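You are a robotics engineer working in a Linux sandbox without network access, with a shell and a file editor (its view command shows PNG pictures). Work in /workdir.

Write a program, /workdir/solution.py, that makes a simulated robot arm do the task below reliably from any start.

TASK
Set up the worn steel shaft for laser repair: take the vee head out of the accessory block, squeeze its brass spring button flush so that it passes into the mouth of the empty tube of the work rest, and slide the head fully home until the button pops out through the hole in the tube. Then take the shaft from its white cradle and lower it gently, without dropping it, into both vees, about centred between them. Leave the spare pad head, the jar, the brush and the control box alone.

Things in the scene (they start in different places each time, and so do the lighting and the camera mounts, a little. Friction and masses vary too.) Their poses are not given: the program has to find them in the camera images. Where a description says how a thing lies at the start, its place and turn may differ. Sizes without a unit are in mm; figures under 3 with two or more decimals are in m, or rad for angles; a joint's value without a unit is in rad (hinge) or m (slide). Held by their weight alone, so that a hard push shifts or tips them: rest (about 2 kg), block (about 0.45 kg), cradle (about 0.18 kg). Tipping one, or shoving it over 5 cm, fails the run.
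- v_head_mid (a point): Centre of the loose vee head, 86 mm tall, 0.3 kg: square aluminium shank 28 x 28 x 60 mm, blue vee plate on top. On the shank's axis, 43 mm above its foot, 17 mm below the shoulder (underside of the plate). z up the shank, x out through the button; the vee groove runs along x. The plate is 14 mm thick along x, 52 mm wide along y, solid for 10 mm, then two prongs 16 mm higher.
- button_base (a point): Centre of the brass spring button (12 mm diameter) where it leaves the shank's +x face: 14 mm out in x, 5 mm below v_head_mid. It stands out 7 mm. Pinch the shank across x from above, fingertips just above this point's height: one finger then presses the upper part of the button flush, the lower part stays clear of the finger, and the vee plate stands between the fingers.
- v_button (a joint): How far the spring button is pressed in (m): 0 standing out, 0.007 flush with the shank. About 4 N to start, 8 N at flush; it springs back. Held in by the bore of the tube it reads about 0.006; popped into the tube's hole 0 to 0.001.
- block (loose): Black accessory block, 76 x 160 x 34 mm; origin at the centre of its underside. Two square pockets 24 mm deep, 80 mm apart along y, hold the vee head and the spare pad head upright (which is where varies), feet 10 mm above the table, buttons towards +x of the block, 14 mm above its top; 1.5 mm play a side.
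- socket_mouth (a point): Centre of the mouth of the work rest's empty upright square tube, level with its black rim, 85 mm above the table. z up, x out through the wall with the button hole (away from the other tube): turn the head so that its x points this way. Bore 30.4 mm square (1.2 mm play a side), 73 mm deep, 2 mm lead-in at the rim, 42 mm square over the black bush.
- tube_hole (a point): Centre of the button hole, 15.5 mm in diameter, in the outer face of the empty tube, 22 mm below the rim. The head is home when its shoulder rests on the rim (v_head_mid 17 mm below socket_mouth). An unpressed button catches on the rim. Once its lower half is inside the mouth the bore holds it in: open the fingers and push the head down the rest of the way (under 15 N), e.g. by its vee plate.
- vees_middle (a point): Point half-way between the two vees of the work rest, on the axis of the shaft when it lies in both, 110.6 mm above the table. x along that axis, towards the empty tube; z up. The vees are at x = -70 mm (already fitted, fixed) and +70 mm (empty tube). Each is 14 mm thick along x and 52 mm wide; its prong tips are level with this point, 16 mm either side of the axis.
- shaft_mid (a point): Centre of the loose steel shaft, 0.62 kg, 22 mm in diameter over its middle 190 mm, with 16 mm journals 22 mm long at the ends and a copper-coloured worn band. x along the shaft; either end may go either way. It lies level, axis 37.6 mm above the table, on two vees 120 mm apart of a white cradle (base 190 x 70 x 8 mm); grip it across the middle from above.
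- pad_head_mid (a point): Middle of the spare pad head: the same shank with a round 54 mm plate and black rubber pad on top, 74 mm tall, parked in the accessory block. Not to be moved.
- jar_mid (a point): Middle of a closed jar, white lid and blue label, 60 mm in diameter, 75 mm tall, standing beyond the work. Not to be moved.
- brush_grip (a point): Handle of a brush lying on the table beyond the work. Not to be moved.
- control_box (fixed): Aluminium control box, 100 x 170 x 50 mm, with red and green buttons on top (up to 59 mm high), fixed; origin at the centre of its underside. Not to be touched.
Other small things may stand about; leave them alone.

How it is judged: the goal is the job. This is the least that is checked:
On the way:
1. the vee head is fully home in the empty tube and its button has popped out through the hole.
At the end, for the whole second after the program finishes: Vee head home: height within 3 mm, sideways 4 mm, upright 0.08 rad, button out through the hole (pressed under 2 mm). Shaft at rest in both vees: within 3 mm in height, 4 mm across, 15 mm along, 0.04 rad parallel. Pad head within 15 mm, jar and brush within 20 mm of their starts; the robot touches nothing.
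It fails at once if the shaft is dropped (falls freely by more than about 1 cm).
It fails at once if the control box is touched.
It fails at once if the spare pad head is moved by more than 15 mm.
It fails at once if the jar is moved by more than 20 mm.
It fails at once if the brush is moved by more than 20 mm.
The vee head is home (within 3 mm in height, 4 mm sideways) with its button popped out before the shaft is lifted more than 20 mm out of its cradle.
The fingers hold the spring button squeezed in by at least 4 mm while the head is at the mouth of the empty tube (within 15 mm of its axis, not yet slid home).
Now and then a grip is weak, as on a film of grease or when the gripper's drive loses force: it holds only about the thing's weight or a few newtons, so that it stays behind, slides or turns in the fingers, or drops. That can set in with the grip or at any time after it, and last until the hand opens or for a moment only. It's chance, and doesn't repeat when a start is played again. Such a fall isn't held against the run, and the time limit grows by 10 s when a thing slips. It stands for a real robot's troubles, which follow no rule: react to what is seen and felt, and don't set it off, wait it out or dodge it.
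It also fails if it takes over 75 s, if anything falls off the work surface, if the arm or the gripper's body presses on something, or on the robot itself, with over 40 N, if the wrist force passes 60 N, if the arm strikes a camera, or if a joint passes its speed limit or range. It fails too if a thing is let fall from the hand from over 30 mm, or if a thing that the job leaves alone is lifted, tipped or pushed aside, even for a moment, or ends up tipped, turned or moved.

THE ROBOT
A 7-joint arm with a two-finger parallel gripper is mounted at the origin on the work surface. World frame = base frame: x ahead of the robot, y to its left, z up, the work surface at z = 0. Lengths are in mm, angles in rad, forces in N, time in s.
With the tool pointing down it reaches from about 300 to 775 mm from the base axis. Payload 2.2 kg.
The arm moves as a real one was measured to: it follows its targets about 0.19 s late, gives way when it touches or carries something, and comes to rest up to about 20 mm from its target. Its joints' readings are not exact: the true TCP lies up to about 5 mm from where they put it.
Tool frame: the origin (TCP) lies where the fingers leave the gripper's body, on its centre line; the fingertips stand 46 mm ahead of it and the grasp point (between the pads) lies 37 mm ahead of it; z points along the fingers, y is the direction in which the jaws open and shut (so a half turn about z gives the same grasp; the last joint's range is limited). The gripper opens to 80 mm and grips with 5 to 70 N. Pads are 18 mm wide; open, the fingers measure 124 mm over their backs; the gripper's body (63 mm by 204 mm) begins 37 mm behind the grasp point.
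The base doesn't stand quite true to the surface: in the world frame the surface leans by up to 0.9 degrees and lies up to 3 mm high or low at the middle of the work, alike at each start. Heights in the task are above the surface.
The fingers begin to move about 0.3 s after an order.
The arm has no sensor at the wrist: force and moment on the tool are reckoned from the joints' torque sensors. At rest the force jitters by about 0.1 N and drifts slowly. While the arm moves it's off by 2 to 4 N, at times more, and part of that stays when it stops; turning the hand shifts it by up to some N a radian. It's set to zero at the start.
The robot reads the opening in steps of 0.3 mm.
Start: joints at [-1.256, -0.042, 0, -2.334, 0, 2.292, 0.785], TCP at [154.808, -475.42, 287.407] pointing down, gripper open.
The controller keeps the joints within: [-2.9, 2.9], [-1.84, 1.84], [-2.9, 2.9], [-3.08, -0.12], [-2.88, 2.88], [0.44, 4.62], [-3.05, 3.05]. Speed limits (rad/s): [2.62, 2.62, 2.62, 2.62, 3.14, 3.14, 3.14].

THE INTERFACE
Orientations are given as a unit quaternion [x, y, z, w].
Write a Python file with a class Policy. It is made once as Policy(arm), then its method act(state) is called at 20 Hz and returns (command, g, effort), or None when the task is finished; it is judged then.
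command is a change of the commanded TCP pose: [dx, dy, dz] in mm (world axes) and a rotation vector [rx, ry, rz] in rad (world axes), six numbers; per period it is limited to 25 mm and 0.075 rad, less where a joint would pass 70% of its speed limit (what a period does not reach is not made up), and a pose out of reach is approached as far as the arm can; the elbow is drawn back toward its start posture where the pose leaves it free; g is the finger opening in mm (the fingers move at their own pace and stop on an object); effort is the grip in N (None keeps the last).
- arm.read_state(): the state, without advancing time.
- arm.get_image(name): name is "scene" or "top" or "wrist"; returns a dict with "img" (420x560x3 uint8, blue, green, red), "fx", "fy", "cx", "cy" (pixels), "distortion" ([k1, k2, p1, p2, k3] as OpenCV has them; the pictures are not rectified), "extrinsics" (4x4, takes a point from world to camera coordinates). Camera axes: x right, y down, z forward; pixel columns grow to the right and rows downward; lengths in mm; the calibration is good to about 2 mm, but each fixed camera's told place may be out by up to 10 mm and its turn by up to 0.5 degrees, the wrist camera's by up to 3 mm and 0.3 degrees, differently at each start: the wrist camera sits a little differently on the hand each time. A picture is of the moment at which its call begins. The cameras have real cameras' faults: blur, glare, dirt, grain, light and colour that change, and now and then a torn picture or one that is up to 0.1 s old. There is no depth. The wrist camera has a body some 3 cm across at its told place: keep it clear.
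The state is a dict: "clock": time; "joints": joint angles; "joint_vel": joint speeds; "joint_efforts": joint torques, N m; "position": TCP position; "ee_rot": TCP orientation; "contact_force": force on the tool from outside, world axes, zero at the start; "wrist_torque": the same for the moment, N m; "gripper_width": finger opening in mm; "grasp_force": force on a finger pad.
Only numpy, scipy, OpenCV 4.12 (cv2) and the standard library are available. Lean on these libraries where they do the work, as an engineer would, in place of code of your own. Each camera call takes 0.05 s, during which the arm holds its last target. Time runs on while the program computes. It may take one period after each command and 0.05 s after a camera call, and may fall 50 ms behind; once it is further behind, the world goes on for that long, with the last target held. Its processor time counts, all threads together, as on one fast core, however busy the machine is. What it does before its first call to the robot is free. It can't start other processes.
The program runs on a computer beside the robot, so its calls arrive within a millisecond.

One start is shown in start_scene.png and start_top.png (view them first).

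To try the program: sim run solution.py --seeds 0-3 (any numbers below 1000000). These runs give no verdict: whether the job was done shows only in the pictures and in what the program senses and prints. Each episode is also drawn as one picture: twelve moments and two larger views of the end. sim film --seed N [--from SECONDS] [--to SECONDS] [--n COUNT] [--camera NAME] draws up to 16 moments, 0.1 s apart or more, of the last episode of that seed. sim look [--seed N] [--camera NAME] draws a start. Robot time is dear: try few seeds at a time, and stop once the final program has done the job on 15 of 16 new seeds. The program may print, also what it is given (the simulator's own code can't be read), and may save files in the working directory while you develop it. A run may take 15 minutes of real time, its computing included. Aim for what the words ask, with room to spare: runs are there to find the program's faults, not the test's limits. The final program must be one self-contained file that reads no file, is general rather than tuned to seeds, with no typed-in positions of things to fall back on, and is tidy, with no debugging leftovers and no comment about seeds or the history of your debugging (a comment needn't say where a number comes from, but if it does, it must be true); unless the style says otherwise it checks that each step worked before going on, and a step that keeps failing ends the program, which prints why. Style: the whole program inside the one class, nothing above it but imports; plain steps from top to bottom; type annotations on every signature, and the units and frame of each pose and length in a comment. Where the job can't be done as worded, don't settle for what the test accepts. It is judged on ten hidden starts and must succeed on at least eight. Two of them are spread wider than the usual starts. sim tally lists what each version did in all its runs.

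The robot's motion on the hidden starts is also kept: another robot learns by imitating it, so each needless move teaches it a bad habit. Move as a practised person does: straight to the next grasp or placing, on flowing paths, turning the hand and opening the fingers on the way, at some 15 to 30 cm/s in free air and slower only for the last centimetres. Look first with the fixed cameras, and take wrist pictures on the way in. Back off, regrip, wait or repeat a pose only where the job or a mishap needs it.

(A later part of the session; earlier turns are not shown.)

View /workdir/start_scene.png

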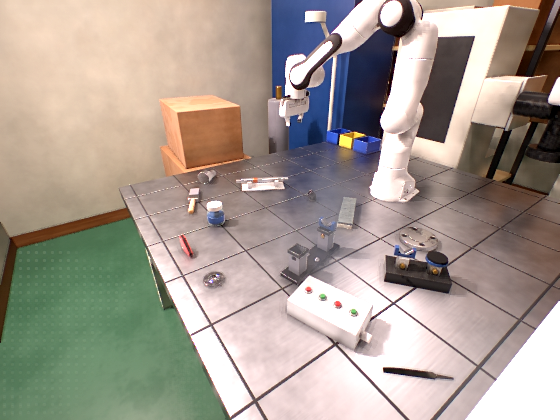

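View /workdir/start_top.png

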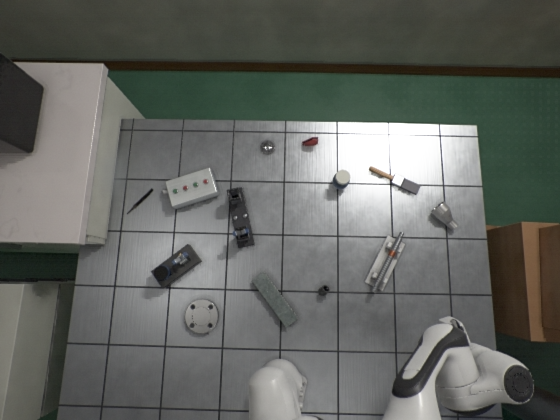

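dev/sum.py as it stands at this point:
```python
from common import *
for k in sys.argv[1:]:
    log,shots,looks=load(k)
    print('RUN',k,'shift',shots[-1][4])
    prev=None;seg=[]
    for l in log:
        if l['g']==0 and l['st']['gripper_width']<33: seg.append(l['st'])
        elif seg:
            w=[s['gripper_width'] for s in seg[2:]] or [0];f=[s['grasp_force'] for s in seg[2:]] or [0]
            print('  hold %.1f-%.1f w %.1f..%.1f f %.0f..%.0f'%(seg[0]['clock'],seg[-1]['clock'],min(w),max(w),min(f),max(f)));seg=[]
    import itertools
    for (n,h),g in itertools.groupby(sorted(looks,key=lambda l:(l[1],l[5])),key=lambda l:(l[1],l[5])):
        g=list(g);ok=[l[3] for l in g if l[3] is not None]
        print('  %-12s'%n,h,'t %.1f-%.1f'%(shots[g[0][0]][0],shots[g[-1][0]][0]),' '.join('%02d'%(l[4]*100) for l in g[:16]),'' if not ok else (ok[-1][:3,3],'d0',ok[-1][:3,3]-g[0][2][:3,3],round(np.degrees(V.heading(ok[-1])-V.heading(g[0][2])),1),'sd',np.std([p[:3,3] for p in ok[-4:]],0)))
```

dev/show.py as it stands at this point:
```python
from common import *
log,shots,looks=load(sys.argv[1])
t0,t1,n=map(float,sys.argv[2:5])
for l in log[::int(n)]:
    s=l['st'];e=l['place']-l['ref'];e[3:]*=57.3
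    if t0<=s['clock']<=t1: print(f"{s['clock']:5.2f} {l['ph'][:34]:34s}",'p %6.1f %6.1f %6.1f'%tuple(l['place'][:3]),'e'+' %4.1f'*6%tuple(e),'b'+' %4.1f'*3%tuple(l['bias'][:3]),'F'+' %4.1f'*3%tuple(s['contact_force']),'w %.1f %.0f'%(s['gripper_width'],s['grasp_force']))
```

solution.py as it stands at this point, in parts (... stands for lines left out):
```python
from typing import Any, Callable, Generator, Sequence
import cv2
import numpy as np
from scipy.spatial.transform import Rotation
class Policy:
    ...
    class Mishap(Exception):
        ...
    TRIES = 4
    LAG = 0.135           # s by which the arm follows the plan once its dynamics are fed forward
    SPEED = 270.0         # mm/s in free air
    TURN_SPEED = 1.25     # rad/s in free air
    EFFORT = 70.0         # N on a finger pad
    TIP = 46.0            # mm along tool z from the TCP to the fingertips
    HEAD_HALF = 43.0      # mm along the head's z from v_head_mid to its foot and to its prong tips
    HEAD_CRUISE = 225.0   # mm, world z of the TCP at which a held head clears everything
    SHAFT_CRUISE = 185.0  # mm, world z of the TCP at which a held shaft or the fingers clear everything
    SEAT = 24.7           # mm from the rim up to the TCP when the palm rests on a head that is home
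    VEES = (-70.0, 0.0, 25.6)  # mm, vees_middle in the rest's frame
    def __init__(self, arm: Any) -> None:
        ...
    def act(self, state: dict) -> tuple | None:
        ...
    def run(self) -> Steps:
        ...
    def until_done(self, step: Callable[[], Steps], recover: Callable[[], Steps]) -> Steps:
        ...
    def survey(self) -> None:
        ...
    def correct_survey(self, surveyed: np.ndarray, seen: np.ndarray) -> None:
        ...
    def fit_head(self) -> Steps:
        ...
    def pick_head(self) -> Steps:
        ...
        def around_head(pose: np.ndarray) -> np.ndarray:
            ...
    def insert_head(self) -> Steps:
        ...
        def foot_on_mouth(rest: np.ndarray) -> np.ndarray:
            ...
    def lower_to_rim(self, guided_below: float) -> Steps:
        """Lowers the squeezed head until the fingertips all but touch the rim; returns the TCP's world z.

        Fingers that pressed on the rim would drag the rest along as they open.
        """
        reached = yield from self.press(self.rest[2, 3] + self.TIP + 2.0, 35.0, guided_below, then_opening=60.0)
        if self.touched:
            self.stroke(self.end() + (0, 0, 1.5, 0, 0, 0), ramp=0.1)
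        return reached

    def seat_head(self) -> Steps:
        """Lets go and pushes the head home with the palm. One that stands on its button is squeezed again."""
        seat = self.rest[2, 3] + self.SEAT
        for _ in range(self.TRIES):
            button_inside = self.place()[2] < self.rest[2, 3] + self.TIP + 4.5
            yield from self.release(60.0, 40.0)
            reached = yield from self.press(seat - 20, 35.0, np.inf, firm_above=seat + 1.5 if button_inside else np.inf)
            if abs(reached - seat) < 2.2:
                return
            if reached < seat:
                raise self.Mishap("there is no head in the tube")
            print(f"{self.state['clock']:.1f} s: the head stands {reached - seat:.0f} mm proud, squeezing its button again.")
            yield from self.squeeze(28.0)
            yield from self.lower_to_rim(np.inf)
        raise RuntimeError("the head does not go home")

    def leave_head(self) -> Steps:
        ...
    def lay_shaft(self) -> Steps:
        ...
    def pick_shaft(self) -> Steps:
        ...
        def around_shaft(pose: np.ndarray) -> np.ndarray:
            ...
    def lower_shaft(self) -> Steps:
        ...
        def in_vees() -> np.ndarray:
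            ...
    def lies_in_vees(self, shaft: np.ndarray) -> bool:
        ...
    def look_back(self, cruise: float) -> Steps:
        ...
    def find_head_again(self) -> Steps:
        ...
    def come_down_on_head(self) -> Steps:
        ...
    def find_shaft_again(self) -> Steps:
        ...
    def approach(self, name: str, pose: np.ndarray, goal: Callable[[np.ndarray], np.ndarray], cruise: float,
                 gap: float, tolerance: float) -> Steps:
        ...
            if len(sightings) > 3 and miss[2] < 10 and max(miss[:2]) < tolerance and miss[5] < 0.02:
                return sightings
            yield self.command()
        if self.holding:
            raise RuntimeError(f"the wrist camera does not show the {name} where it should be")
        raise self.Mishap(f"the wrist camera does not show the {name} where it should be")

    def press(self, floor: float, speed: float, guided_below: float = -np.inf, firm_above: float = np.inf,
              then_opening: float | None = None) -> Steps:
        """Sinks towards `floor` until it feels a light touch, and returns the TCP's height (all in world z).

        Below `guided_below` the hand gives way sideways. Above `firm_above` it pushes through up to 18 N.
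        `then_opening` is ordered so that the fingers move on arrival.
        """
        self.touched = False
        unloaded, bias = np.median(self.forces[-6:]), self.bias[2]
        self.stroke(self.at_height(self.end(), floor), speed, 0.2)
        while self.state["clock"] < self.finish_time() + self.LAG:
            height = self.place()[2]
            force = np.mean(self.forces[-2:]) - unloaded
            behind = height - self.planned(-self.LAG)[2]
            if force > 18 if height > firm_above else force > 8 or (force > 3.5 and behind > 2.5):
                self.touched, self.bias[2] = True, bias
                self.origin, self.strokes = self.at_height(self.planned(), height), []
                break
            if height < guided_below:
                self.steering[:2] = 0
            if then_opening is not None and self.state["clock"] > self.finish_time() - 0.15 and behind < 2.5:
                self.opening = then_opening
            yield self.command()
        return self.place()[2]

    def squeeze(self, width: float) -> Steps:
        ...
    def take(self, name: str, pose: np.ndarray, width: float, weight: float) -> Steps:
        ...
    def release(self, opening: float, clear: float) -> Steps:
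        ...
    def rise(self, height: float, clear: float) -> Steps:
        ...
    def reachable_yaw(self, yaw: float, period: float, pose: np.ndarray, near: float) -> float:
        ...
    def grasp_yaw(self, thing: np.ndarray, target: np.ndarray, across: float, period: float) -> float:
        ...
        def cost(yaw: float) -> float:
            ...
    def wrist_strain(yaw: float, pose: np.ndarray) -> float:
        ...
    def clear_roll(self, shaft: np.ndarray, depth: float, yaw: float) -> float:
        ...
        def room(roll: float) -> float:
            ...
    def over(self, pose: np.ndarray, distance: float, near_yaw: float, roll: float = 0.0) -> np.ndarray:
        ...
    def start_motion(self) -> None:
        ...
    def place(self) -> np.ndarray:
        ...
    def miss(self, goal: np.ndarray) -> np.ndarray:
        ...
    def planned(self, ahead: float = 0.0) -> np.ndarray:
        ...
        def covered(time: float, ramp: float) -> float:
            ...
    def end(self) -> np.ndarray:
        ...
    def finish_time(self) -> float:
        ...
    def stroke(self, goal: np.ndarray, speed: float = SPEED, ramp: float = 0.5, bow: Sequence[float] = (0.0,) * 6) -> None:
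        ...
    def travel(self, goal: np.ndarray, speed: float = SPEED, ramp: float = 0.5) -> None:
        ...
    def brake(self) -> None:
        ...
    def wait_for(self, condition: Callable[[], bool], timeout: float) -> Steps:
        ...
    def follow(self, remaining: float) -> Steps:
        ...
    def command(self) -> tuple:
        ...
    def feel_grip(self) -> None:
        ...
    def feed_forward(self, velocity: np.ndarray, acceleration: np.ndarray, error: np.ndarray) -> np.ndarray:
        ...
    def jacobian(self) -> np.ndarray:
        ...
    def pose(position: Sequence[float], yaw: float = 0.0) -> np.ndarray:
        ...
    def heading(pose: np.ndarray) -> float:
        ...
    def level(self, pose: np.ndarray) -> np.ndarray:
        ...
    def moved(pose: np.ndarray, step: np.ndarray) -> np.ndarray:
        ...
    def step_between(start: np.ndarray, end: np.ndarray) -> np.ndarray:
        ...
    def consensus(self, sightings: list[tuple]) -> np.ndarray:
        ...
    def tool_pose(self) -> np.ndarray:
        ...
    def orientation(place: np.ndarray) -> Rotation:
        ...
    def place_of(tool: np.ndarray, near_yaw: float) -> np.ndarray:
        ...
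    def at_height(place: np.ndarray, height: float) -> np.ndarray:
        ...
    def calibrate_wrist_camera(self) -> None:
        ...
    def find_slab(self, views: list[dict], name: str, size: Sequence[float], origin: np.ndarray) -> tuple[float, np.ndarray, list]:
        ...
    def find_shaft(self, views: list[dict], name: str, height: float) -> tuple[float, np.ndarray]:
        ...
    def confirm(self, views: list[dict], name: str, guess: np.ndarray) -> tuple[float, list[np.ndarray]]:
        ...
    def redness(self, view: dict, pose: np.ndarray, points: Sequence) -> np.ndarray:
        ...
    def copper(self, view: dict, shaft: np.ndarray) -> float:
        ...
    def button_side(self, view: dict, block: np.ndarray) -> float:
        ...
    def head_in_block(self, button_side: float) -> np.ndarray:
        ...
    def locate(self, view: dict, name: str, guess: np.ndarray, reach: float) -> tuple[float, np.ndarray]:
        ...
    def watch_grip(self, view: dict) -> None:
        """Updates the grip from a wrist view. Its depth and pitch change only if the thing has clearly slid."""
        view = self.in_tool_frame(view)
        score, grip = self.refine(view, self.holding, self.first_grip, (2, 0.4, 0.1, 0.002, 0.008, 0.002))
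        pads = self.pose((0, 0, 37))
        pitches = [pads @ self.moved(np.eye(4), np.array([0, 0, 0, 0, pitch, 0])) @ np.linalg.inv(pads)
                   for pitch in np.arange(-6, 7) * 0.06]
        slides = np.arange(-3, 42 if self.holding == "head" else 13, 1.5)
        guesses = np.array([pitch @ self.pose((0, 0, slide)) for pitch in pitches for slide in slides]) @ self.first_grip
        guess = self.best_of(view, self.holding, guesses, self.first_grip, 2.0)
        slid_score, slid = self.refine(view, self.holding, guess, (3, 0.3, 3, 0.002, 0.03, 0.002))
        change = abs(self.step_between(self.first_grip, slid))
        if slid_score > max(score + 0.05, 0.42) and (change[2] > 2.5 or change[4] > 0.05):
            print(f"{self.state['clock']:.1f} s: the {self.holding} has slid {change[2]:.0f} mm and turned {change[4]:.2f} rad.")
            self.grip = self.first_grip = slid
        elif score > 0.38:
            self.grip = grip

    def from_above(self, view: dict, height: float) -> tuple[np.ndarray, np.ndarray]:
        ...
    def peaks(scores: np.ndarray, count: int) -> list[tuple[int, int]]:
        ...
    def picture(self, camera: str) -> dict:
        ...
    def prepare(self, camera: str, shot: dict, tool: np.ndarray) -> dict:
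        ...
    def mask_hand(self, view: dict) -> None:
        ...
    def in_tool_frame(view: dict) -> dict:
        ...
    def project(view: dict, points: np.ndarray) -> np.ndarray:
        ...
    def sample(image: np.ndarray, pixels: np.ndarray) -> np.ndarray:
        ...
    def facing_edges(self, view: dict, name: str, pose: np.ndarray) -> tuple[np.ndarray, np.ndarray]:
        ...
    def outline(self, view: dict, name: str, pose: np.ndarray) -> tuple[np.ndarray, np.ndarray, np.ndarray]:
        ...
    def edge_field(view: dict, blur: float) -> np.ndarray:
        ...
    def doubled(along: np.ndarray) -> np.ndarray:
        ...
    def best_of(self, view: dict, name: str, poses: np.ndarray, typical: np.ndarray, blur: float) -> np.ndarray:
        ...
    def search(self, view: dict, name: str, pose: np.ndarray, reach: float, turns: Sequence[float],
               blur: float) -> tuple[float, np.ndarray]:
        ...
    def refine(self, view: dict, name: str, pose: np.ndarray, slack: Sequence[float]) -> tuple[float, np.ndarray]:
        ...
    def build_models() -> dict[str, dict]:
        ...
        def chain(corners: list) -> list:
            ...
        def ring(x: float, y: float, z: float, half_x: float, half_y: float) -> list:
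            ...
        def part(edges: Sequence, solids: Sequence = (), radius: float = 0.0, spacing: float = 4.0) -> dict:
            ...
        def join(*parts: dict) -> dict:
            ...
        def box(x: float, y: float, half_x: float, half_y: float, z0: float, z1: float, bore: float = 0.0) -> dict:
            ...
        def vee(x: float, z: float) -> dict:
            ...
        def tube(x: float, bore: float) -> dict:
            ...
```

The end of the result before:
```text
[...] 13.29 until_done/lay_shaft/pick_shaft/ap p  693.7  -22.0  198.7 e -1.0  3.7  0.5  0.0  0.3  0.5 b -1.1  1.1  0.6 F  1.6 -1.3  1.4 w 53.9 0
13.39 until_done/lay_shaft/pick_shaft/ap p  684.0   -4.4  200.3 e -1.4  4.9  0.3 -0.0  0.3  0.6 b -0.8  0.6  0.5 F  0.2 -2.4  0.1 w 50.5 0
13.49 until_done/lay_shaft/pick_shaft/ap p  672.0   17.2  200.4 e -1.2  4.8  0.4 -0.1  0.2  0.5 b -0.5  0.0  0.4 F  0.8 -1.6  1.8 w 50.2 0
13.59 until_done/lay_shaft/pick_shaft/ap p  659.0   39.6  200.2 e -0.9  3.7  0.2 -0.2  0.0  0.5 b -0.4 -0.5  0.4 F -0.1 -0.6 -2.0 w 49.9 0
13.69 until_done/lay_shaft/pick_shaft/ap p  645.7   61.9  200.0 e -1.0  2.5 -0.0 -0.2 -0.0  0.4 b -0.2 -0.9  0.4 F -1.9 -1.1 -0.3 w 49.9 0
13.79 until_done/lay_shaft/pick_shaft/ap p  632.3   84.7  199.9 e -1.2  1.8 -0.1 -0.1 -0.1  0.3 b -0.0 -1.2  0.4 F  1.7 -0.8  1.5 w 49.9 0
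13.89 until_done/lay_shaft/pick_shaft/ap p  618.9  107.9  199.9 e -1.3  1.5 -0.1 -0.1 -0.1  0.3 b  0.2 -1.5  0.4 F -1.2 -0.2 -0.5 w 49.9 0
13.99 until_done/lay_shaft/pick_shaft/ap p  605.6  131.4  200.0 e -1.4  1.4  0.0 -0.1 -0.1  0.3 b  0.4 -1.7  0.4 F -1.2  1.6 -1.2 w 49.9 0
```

```bash
cd /workdir && cp solution.py dev/v5.py && python3 - <<'E'
s=open('solution.py').read()
def rep(a,b):
    global s
    assert s.count(a)==1,(s.count(a),a)
    s=s.replace(a,b)
rep('''35.0, guided_below, then_opening=60.0)''','''35.0, 13.0, guided_below, then_opening=60.0)''')
rep('''            reached = yield from self.press(seat - 20, 35.0, np.inf, firm_above=seat + 1.5 if button_inside else np.inf)
            if abs(reached - seat) < 2.2:''','''            reached = yield from self.press(seat - 22, 45.0, 16.0 if button_inside else 0.0, np.inf)
            if abs(reached - seat) < 3.5:''')
rep('''    def press(self, floor: float, speed: float, guided_below: float = -np.inf, firm_above: float = np.inf,
              then_opening: float | None = None) -> Steps:
        """Sinks towards `floor` until it feels a light touch, and returns the TCP's height (all in world z).

        Below `guided_below` the hand gives way sideways. Above `firm_above` it pushes through up to 18 N.
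        `then_opening` is ordered so that the fingers move on arrival.
''','''    def press(self, floor: float, speed: float, push: float = 0.0, guided_below: float = -np.inf,
              then_opening: float | None = None) -> Steps:
        """Sinks towards `floor` until it is stopped, and returns the TCP's height (all in world z).

        A light touch stops it, or else a force of `push` N if that is given. Below `guided_below` the hand
        gives way sideways. `then_opening` is ordered so that the fingers move on arrival.
''')
rep('''            if force > 18 if height > firm_above else force > 8 or (force > 3.5 and behind > 2.5):
''','''            stopped = (force > push and behind > 5) if push else (force > 8 or (force > 3.5 and behind > 2.5))
            if stopped or force > 25:
''')
rep('change[2] > 2.5 or','change[2] > 3.5 or')
open('solution.py','w').write(s)
E
cat >> dev/wrap.txt <<'E'
E
cat > dev/fault.sh <<'E'
# usage: fault.sh FAULTFILE SEEDS
cd /workdir; cat solution.py dev/wrap.txt dev/$1.txt > dev/faulty.py; sim run dev/faulty.py --seeds $2
E
cat > dev/f_tug.txt <<'E'

_B2 = Policy
class Policy(_B2):
    def insert_head(s):
        # loosen the grip briefly so that the head slides, as a weak grip does
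        s.weak_until=s.state['clock']+1.0
        yield from super().insert_head()
    def command(s):
        c=super().command()
        t=getattr(s,'weak_until',None)
        if t and t<=s.state['clock']<t+0.07: return c[0],29.0,5.0
        return c
    def lay_shaft(s):
        yield from s.follow(0)
        s.head=s.rest@s.pose((0,0,-17))
        yield from s.come_down_on_head()
        s.stroke(s.at_height(s.end(),s.rest[2,3]+54)); yield from s.follow(-0.2)
        yield from s.squeeze(14.0)
        z=s.place()[2]
        s.stroke(s.end()+(0,0,14,0,0,0),20.0); yield from s.follow(0)
        print('TUG rise %.1f force'%(s.place()[2]-z),s.state['contact_force'],s.state['gripper_width'])
        s.origin,s.strokes=s.at_height(s.place(),z),[]; s.bias[2]=0
        yield from s.wait_for(lambda:False,0.5)
        yield from s.release(60,40)
        yield from s.rise(200,60)
        yield from _B2.lay_shaft(s)
E
bash dev/fault.sh f_tug 1
```

```text
seed 1: ran (28.47 s, 0.38 s of it while the program computed)
  peaks (forces smoothed over 0.04 s; joint_speed as a share of its limit): {'wrist_N': 16.5, 'joint_speed': 0.43}
  printed:
    /workdir/data/run_012.pkl
      press t 3.8 z-floor -0.1 z-rim 17.1 touched 0
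      press t 9.8 z-floor 0.6 z-rim 48.6 touched 0
      press t 11.2 z-floor 22.6 z-rim 25.3 touched 1
    TUG rise 2.5 force [  3.14482385   3.1741056  -10.88451628] 13.464
      press t 22.4 z-floor 0.6 z-rim -15.9 touched 0
    24.3 s: the shaft has slid 4 mm and turned 0.03 rad.
      press t 25.8 z-floor 9.6 z-rim 62.7 touched 1
    Done: the head is home and the shaft lies in both vees.
seed 1 drawn, picture: /workdir/pics/film_30_1.png
1 run
```

View /workdir/pics/film_30_1.png

```bash
cd /workdir && export OMP_NUM_THREADS=1 OPENBLAS_NUM_THREADS=1; python3 dev/sum.py 12; python3 dev/show.py 12 4 6.5 2;  python3 dev/show.py 12 20 29 2
```

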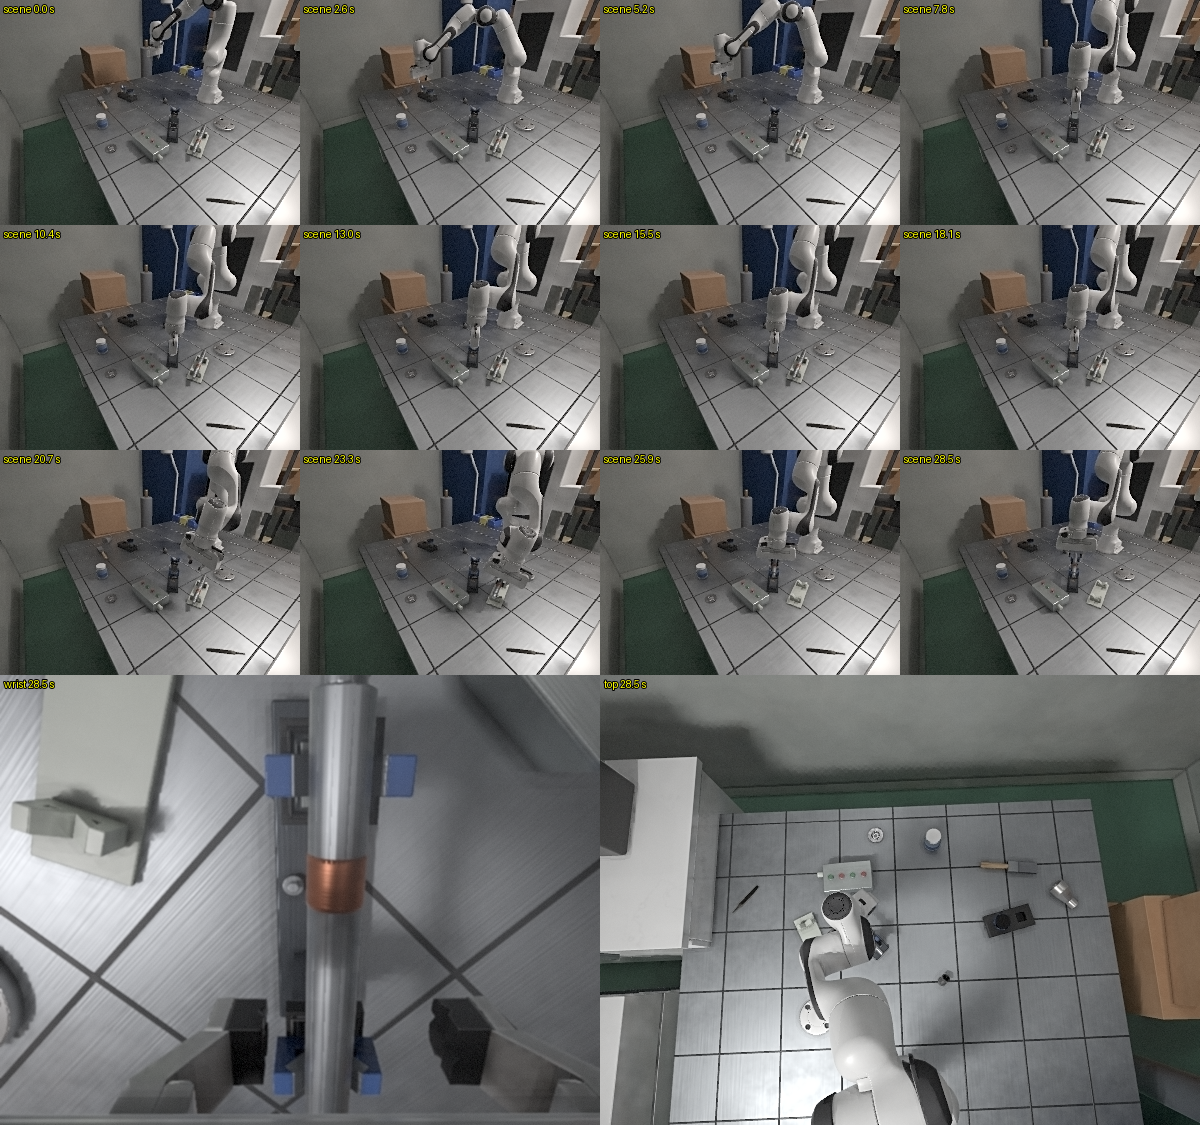

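```text
RUN 12 shift [0.78 1.91 0.02]
  hold 4.2-5.8 w 27.5..32.1 f 5..70
  hold 5.9-9.5 w 27.5..29.1 f 7..70
  hold 15.1-17.0 w 13.5..19.3 f 0..70
  hold 22.7-25.7 w 20.8..21.1 f 41..70
  block        0 t 2.1-3.0 42 38 58 57 60 58 54 53 55 59 (array([ 505.46, -428.89,   59.79]), 'd0', array([  5.14, -17.9 ,   6.79]), np.float64(-0.9), 'sd', array([0.16, 0.06, 0.17]))
  cradle       0 t 20.8-21.6 43 43 54 60 64 59 57 59 56 (array([458.27, 290.26,  37.6 ]), 'd0', array([ 7.41,  3.19, -0.  ]), np.float64(4.3), 'sd', array([0.04, 0.08, 0.23]))
  fitted rest  0 t 11.5-11.5 58 (array([534.79, 176.93,  86.57]), 'd0', array([-0.13,  0.22, -0.25]), np.float64(-0.1), 'sd', array([0., 0., 0.]))
  head         1 t 7.2-8.1 53 49 50 54 53 53 53 55 55 55 (array([-1.47,  0.11, 42.7 ]), 'd0', array([-0.96,  0.11,  0.02]), np.float64(-0.1), 'sd', array([0.03, 0.  , 0.  ]))
  rest         0 t 7.3-8.1 33 41 50 51 55 57 59 53 55 (array([535.06, 176.59,  86.64]), 'd0', array([5.73, 0.1 , 1.64]), np.float64(-0.8), 'sd', array([0.15, 0.08, 0.13]))
  shaft        0 t 27.2-27.2 61 (array([484.07, 129.5 , 111.92]), 'd0', array([ 0.09,  0.81, -0.5 ]), np.float64(-0.1), 'sd', array([0., 0., 0.]))
  shaft        1 t 24.3-24.9 42 53 (array([ 0.23,  0.18, 37.53]), 'd0', array([0.24, 0.18, 3.66]), np.float64(0.0), 'sd', array([0.08, 0.01, 0.01]))
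 4.03 until_done/fit_head/pick_head/take p  505.4 -430.0  102.1 e  0.1 -1.0 -0.1 -0.1 -0.1 -0.2 b  0.7  1.2 -0.3 F -0.5  2.3  0.6 w 45.3 0
 4.12 until_done/fit_head/pick_head/take p  506.0 -429.3  102.2 e  0.7 -0.4  0.0  0.0 -0.1 -0.2 b  0.7  1.3 -0.3 F  1.4  0.7 -0.9 w 35.2 1
 4.22 until_done/fit_head/pick_head/rise p  505.9 -429.3  102.2 e  0.0  0.0  0.0  0.0  0.0  0.0 b  0.7  1.3 -0.3 F  0.9  0.5 -0.5 w 27.5 70
 4.33 until_done/fit_head/pick_head/rise p  505.9 -429.3  102.2 e  0.1 -0.0  0.1 -0.0 -0.0  0.0 b  0.7  1.3 -0.3 F -1.2  1.3  0.1 w 27.5 70
 4.42 until_done/fit_head/pick_head/rise p  506.0 -429.4  102.6 e  0.2 -0.1  0.2 -0.0 -0.0 -0.1 b  0.6  1.3 -0.3 F -1.3 -0.4 -4.7 w 27.5 70
 4.53 until_done/fit_head/pick_head/rise p  506.3 -430.0  106.0 e  0.5 -0.7  0.4 -0.1 -0.1 -0.1 b  0.5  1.4 -0.4 F -0.7  1.5 -6.5 w 27.5 70
 4.62 until_done/fit_head/pick_head/rise p  506.3 -430.8  115.4 e  0.5 -1.5  0.5  0.1 -0.3 -0.2 b  0.4  1.6 -0.5 F -0.1  0.4 -5.0 w 27.5 70
 4.72 until_done/fit_head/insert_head/in p  506.3 -431.1  131.2 e  0.5 -1.8  0.6  0.2 -0.3 -0.2 b  0.3  1.9 -0.5 F -0.2  1.3 -5.4 w 27.5 70
 4.83 until_done/fit_head/insert_head/in p  506.7 -431.5  151.4 e  0.9 -2.2  1.2  0.1 -0.3 -0.1 b  0.0  2.2 -0.7 F -0.2  1.7 -2.3 w 27.5 70
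 4.92 until_done/fit_head/insert_head/in p  507.1 -430.4  172.2 e  1.2 -1.4  2.0 -0.0 -0.2  0.0 b -0.2  2.5 -1.0 F  0.2 -0.5 -4.6 w 27.5 70
 5.03 until_done/fit_head/insert_head/in p  508.1 -424.5  192.5 e  2.1  1.1  2.4  0.1 -0.1  0.1 b -0.5  2.4 -1.4 F  0.6  0.1 -4.6 w 27.5 70
 5.12 until_done/fit_head/insert_head/in p  509.3 -411.4  209.6 e  2.9  3.5  2.0  0.0  0.1  0.4 b -1.0  2.0 -1.8 F  1.6 -0.9 -1.3 w 27.5 70
 5.22 until_done/fit_head/insert_head/in p  510.8 -390.7  220.4 e  3.7  5.5  1.2 -0.1  0.3  0.6 b -1.5  1.5 -2.0 F  1.0 -0.0 -1.9 w 27.5 70
 5.33 until_done/fit_head/insert_head/in p  511.4 -365.1  224.5 e  3.2  6.1  0.3 -0.1  0.5  0.6 b -2.0  1.0 -2.1 F  0.2  0.6 -2.2 w 27.5 70
 5.42 until_done/fit_head/insert_head/in p  511.2 -339.1  224.8 e  2.0  5.2 -0.2 -0.2  0.4  0.5 b -2.3  0.4 -2.1 F -0.6  0.1 -3.0 w 27.5 70
 5.53 until_done/fit_head/insert_head/in p  510.8 -313.4  224.5 e  0.5  4.0 -0.5 -0.3  0.3  0.4 b -2.3 -0.1 -2.0 F  0.8  0.4 -2.1 w 27.5 70
 5.62 until_done/fit_head/insert_head/in p  510.7 -287.3  224.4 e -0.6  3.0 -0.6 -0.2  0.2  0.3 b -2.2 -0.5 -1.9 F -0.6  0.0 -2.1 w 27.5 70
 5.72 until_done/fit_head/insert_head/in p  511.3 -260.8  224.6 e -1.1  2.6 -0.4 -0.2  0.1  0.2 b -2.0 -1.0 -1.8 F  1.4  1.3 -1.0 w 27.5 70
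 5.83 until_done/fit_head/insert_head/in p  512.3 -233.8  224.8 e -1.1  2.6 -0.2 -0.2  0.1  0.2 b -1.8 -1.4 -1.8 F  0.7  0.2 -2.9 w 33.7 5
 5.92 until_done/fit_head/insert_head/in p  513.5 -206.8  225.0 e -1.1  2.6 -0.0 -0.2  0.0  0.2 b -1.6 -1.8 -1.8 F  0.1  2.0 -3.4 w 27.5 70
 6.03 until_done/fit_head/insert_head/in p  514.6 -180.1  225.0 e -1.0  2.4  0.0 -0.2 -0.0  0.2 b -1.5 -2.1 -1.8 F  2.4 -0.8 -1.9 w 27.5 70
 6.12 until_done/fit_head/insert_head/in p  515.5 -153.7  224.9 e -1.1  1.8 -0.1 -0.1 -0.1  0.2 b -1.3 -2.4 -1.8 F  1.0  1.9 -2.6 w 29.1 7
 6.22 until_done/fit_head/insert_head/in p  516.4 -127.5  224.8 e -1.3  1.0 -0.2 -0.1 -0.1  0.1 b -1.1 -2.6 -1.8 F  1.0  1.5 -3.5 w 27.5 70
 6.33 until_done/fit_head/insert_head/in p  517.4 -101.0  224.7 e -1.4  0.4 -0.3 -0.1 -0.1  0.1 b -0.9 -2.7 -1.7 F  1.1  0.9 -3.2 w 27.5 70
 6.42 until_done/fit_head/insert_head/in p  518.5  -74.2  224.6 e -1.3  0.3 -0.4 -0.1 -0.1  0.1 b -0.7 -2.7 -1.7 F  1.9  2.4 -3.3 w 27.8 47
20.07 until_done/lay_shaft/lay_shaft/pic p  527.5  185.7  200.8 e -1.5  2.6  0.8 -0.1 -0.0  0.6 b -0.9  0.6  2.1 F  3.0  0.8  0.1 w 53.9 0
20.18 until_done/lay_shaft/lay_shaft/pic p  520.7  193.9  201.3 e -2.0  2.2  1.3 -0.2  0.0  0.8 b -0.6  0.2  1.9 F  2.9  1.6  1.0 w 50.5 0
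20.27 until_done/lay_shaft/lay_shaft/pic p  512.3  204.6  201.6 e -2.1  1.4  1.6 -0.2  0.1  0.8 b -0.2 -0.0  1.7 F  3.7  4.0  1.2 w 50.2 0
20.38 until_done/lay_shaft/lay_shaft/pic p  503.4  216.3  201.6 e -1.9  0.6  1.6 -0.2  0.0  0.7 b  0.1 -0.1  1.4 F  4.1  4.8 -0.5 w 49.9 0
20.48 until_done/lay_shaft/lay_shaft/pic p  494.7  228.4  201.3 e -1.5  0.3  1.3 -0.0 -0.1  0.7 b  0.4 -0.2  1.1 F  3.7  4.1  0.2 w 49.9 0
20.57 until_done/lay_shaft/lay_shaft/pic p  486.1  241.1  200.8 e -1.1  0.5  0.8  0.3 -0.3  0.6 b  0.6 -0.3  1.0 F  2.0  4.1 -0.5 w 49.9 0
20.68 until_done/lay_shaft/lay_shaft/pic p  477.6  254.1  200.1 e -0.5  1.1  0.1  0.6 -0.6  0.6 b  0.6 -0.5  0.9 F  1.5  5.7  1.0 w 49.9 0
20.82 until_done/lay_shaft/lay_shaft/pic p  464.4  272.6  198.9 e -0.3  1.0 -1.1  1.0 -0.6  0.4 b  0.4 -1.1  1.2 F  1.4  7.5  0.2 w 49.9 0
21.02 until_done/lay_shaft/lay_shaft/pic p  449.6  285.1  197.2 e -2.0 -4.6 -1.9  0.5  0.3 -0.7 b  0.8 -0.7  1.8 F  0.8  7.5  0.3 w 49.9 0
21.23 until_done/lay_shaft/lay_shaft/pic p  452.2  291.2  185.9 e -0.3 -4.4  3.6 -0.2  0.6 -0.9 b  1.3  0.3  1.2 F  0.2  8.8  2.7 w 49.9 0
21.43 until_done/lay_shaft/lay_shaft/pic p  455.7  296.4  144.2 e  0.1 -0.4  6.2 -0.3  0.2 -0.2 b  1.3  0.8  0.2 F  0.1  8.9 -0.0 w 49.9 0
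21.62 until_done/lay_shaft/lay_shaft/pic p  454.3  295.6  103.9 e -1.2 -1.2  2.1  0.1 -0.1  0.2 b  1.6  1.1 -0.7 F -1.3  7.4 -1.7 w 49.9 0
21.73 until_done/lay_shaft/lay_shaft/pic p  455.3  295.6   96.0 e -0.1 -1.3  0.4  0.2 -0.1  0.2 b  1.6  1.2 -0.8 F  0.8  9.8 -0.9 w 49.9 0
21.82 until_done/lay_shaft/lay_shaft/pic p  456.2  295.8   92.8 e  0.9 -1.1 -1.4  0.0 -0.1  0.2 b  1.5  1.4 -0.7 F  0.7 10.1  2.2 w 49.9 0
21.93 until_done/lay_shaft/lay_shaft/pic p  456.7  296.5   88.1 e  1.4 -0.3 -2.3 -0.1 -0.1  0.1 b  1.3  1.5 -0.3 F -1.3  8.3 -0.2 w 49.9 0
22.02 until_done/lay_shaft/lay_shaft/pic p  456.7  297.5   82.3 e  1.4  0.6 -2.1 -0.2 -0.1  0.1 b  1.0  1.5  0.1 F  2.9  8.9 -0.2 w 49.9 0
22.12 until_done/lay_shaft/lay_shaft/pic p  456.5  297.9   76.9 e  1.2  1.0 -1.5 -0.2 -0.2  0.2 b  0.8  1.4  0.4 F  0.8  8.2 -0.4 w 49.9 0
22.23 until_done/lay_shaft/lay_shaft/pic p  456.3  297.8   72.4 e  1.0  0.9 -0.4 -0.1 -0.3  0.2 b  0.5  1.2  0.5 F  1.5  8.3  0.5 w 49.9 0
22.32 until_done/lay_shaft/lay_shaft/pic p  456.2  297.7   71.0 e  0.9  0.8  0.6  0.0 -0.2 -0.0 b  0.3  1.1  0.4 F  1.1  9.2  0.2 w 49.9 0
22.43 until_done/lay_shaft/lay_shaft/pic p  456.1  297.8   70.9 e  0.8  0.8  0.6  0.2  0.2 -0.6 b  0.2  0.9  0.3 F  0.5  9.3  0.0 w 49.9 0
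22.52 until_done/lay_shaft/lay_shaft/pic p  456.1  297.5   70.9 e  0.8  0.6  0.5  0.2  0.2 -0.6 b  0.1  0.8  0.2 F  0.3  8.9  1.7 w 43.8 0
22.62 until_done/lay_shaft/lay_shaft/pic p  456.1  296.6   70.5 e  0.8 -0.4  0.2 -0.0  0.1 -0.6 b -0.0  0.8  0.1 F -0.4 10.1  0.7 w 34.3 0
22.73 until_done/lay_shaft/lay_shaft/pic p  455.7  296.4   70.3 e  0.4 -0.5 -0.1 -0.2 -0.0 -0.4 b -0.0  0.8  0.1 F  1.7 10.5  0.0 w 24.5 0
22.82 until_done/lay_shaft/lay_shaft/pic p  455.4  296.8   70.2 e  0.0 -0.0  0.0  0.0 -0.0  0.1 b -0.0  0.8  0.1 F  2.0  8.9  0.8 w 20.8 70
22.93 until_done/lay_shaft/lay_shaft/pic p  455.6  296.8   70.5 e  0.2  0.0  0.3  0.1  0.0  0.0 b -0.1  0.8  0.1 F  2.4 10.5 -5.3 w 20.8 70
23.02 until_done/lay_shaft/lay_shaft/pic p  455.9  297.5   72.0 e  0.5  0.6  0.6  0.4  0.3 -0.4 b -0.1  0.7  0.0 F -0.2 10.7 -7.5 w 20.8 70
23.12 until_done/lay_shaft/lay_shaft/pic p  457.2  297.9   78.5 e  1.9  1.1  1.1  0.7  0.4 -0.4 b -0.3  0.4 -0.1 F  1.4  7.6 -10.1 w 20.8 70
23.23 until_done/lay_shaft/lay_shaft/pic p  458.9  297.4   91.7 e  3.5  0.6  1.6  0.7  0.3 -0.3 b -0.7  0.1 -0.4 F  2.5  9.2 -9.5 w 20.8 70
23.32 until_done/lay_shaft/lay_shaft/pic p  460.1  296.5  110.2 e  4.7 -0.3  1.9  0.5  0.2 -0.3 b -1.2 -0.0 -0.7 F -0.4  8.7 -10.0 w 20.8 70
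23.43 until_done/lay_shaft/lay_shaft/low p  460.2  295.9  130.3 e  4.8 -1.0  2.1  0.3  0.1 -0.3 b -1.7  0.0 -1.0 F  2.1  9.7 -7.5 w 21.1 52
23.52 until_done/lay_shaft/lay_shaft/low p  459.3  295.7  150.3 e  3.9 -1.1  2.1  0.1  0.0 -0.3 b -2.2  0.2 -1.4 F  1.2 10.3 -8.5 w 20.8 70
23.62 until_done/lay_shaft/lay_shaft/low p  458.1  294.5  167.0 e  2.6 -1.5  0.9  0.1  0.1 -0.3 b -2.7  0.4 -1.6 F  1.0  8.5 -6.1 w 20.8 70
23.73 until_done/lay_shaft/lay_shaft/low p  457.0  290.9  178.1 e  0.8 -0.9 -0.2  0.1  0.3 -0.1 b -2.9  0.6 -1.6 F -1.4  9.7 -7.3 w 20.8 70
23.82 until_done/lay_shaft/lay_shaft/low p  456.5  282.0  182.9 e -1.4 -0.1 -1.1  0.1  0.6  0.2 b -2.6  0.6 -1.5 F  2.7 10.0 -6.2 w 20.8 70
23.93 until_done/lay_shaft/lay_shaft/low p  458.5  265.4  184.1 e -2.0 -0.9 -0.9  0.1  0.7  0.4 b -2.1  0.7 -1.3 F  1.2 11.8 -6.9 w 20.8 70
24.02 until_done/lay_shaft/lay_shaft/low p  463.0  242.7  184.7 e -1.1 -2.9 -0.3  0.2  0.7  0.4 b -1.7  1.0 -1.2 F  1.1 11.8 -7.0 w 20.8 70
24.12 until_done/lay_shaft/lay_shaft/low p  467.9  217.7  185.2 e -0.1 -4.5  0.2  0.2  0.5  0.4 b -1.6  1.5 -1.2 F  0.1  9.0 -6.4 w 20.8 70
24.23 until_done/lay_shaft/lay_shaft/low p  472.1  193.6  185.2 e  0.1 -5.0  0.2  0.2  0.3  0.3 b -1.5  2.0 -1.3 F -0.4  9.7 -6.0 w 20.8 70
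24.38 until_done/lay_shaft/lay_shaft/low p  476.6  162.9  184.5 e -1.2 -2.2 -0.5  0.1  0.0  0.2 b -1.3  2.7 -1.2 F  1.1 10.3 -5.2 w 20.8 70
24.48 until_done/lay_shaft/lay_shaft/low p  478.3  149.8  183.8 e -2.5  2.2 -1.2 -0.2 -0.2 -0.1 b -1.0  2.6 -1.0 F  1.0 10.8 -7.2 w 20.8 70
24.57 until_done/lay_shaft/lay_shaft/low p  479.5  141.3  182.8 e -3.2  5.2 -1.7 -0.2 -0.2  0.0 b -0.5  2.1 -0.8 F  0.0  9.6 -6.1 w 20.8 70
24.68 until_done/lay_shaft/lay_shaft/low p  480.7  135.9  180.5 e -3.1  5.5 -1.5 -0.2 -0.2  0.0 b  0.0  1.6 -0.5 F -1.2 10.7 -4.3 w 20.8 70
24.77 until_done/lay_shaft/lay_shaft/low p  481.8  133.1  175.7 e -2.3  4.1 -1.3 -0.3 -0.1 -0.1 b  0.4  1.1 -0.3 F -0.5  9.0 -5.7 w 20.8 70
24.93 until_done/lay_shaft/lay_shaft/low p  483.3  131.5  166.3 e -1.1  2.3 -0.8 -0.2 -0.2  0.0 b  0.7  0.5 -0.0 F  0.4  9.9 -7.5 w 20.8 70
25.02 until_done/lay_shaft/lay_shaft/low p  483.8  131.5  161.4 e -0.7  2.1 -0.4 -0.2 -0.2  0.1 b  0.8  0.2  0.1 F  0.8  8.8 -5.2 w 20.8 70
25.12 until_done/lay_shaft/lay_shaft/low p  483.9  131.4  157.9 e -0.7  1.9 -0.4 -0.1 -0.2  0.1 b  0.9 -0.1  0.1 F  0.5 10.2 -4.5 w 20.8 70
25.23 until_done/lay_shaft/lay_shaft/low p  484.1  131.3  155.4 e -0.5  1.8 -0.3 -0.1 -0.1  0.1 b  1.0 -0.4  0.2 F -0.3 10.9 -5.0 w 20.8 70
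25.32 until_done/lay_shaft/lay_shaft/low p  484.4  131.3  153.5 e -0.2  1.7 -0.2 -0.0 -0.1  0.1 b  1.0 -0.7  0.2 F  0.8 10.1 -5.2 w 20.8 70
25.43 until_done/lay_shaft/lay_shaft/low p  484.7  130.2  151.4 e -0.0  0.6 -0.2 -0.0 -0.1  0.0 b  1.0 -0.9  0.3 F -0.5  9.4 -5.0 w 20.8 70
25.52 until_done/lay_shaft/lay_shaft/low p  485.0  129.5  150.2 e  0.4 -0.1  0.5 -0.0 -0.2 -0.1 b  0.9 -0.8  0.2 F -1.6 10.9 -2.6 w 20.8 70
25.62 until_done/lay_shaft/lay_shaft/low p  485.0  130.2  149.9 e  0.4  0.6  2.2  0.0 -0.2  0.0 b  0.8 -0.9 -0.1 F -0.4  9.5 -4.4 w 20.8 70
25.73 until_done/lay_shaft/lay_shaft/low p  485.1  130.5  149.6 e  0.4  0.9  3.9  0.0 -0.3  0.0 b  0.7 -1.1 -0.6 F -0.2 10.9 -1.3 w 20.8 70
25.82 until_done/lay_shaft/lay_shaft/rel p  485.2  130.6  149.5 e  0.5  1.0 -0.0  0.1 -0.3  0.0 b  0.5 -1.2 -0.3 F -1.8 11.5  0.6 w 20.8 70
25.93 until_done/lay_shaft/lay_shaft/rel p  485.1  130.6  149.4 e  0.4  1.0 -0.2  0.1 -0.2  0.0 b  0.4 -1.4 -0.2 F  0.4 12.0 -0.1 w 20.8 70
26.02 until_done/lay_shaft/lay_shaft/rel p  485.0  130.6  149.3 e  0.4  1.0 -0.2  0.1 -0.2  0.0 b  0.3 -1.6 -0.2 F  1.5 11.6 -0.3 w 20.8 70
26.12 until_done/lay_shaft/lay_shaft/rel p  484.9  130.6  149.3 e  0.2  1.0 -0.2  0.1 -0.2  0.1 b  0.2 -1.8 -0.2 F  0.2 10.1 -0.6 w 23.0 0
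26.23 until_done/lay_shaft/lay_shaft/ris p  484.9  130.1  149.2 e  0.0  0.0  0.0  0.0  0.0  0.0 b  0.2 -1.9 -0.2 F  0.6 11.6 -0.6 w 31.8 0
26.32 until_done/lay_shaft/lay_shaft/ris p  484.9  129.7  149.2 e  0.0 -0.4 -0.0 -0.0  0.0 -0.0 b  0.2 -1.8 -0.1 F  1.8 10.5 -0.4 w 41.6 0
26.43 until_done/lay_shaft/lay_shaft/ris p  485.0  129.6  149.4 e  0.1 -0.5  0.0 -0.1 -0.0  0.0 b  0.1 -1.7 -0.1 F  0.7  9.5 -0.5 w 48.7 0
26.52 until_done/lay_shaft/lay_shaft/ris p  485.5  129.8  151.6 e  0.6 -0.4  0.5 -0.1 -0.2  0.1 b  0.0 -1.6 -0.2 F  1.3  8.6 -1.1 w 49.9 0
26.62 until_done/lay_shaft/lay_shaft/ris p  485.8  130.0  157.5 e  0.9 -0.2  1.1 -0.0 -0.3  0.2 b -0.2 -1.6 -0.4 F -0.1  9.6 -1.2 w 49.9 0
26.73 until_done/lay_shaft/lay_shaft/ris p  485.7  130.1  166.8 e  0.8 -0.0  1.5 -0.0 -0.3  0.1 b -0.4 -1.6 -0.6 F  0.8  8.2 -2.3 w 49.9 0
26.82 until_done/lay_shaft/lay_shaft/fol p  485.1  130.1  177.6 e  0.2 -0.0  1.3  0.0 -0.2  0.1 b -0.5 -1.6 -0.9 F  0.0 10.8 -0.9 w 49.9 0
26.93 until_done/lay_shaft/lay_shaft/fol p  484.5  130.1  187.4 e -0.4 -0.1  0.5 -0.0 -0.1  0.1 b -0.5 -1.6 -1.0 F  0.1  8.1 -0.9 w 49.9 0
27.02 until_done/lay_shaft/lay_shaft/fol p  484.6  130.1  194.4 e -0.3 -0.0 -0.4 -0.1  0.0  0.1 b -0.4 -1.6 -1.0 F  1.0 10.6  0.1 w 49.9 0
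27.18                                    p  485.1  130.0  198.5 e  0.2 -0.1 -1.2 -0.1  0.1  0.0 b -0.4 -1.6 -0.9 F  0.2  7.9 -1.0 w 49.9 0
```

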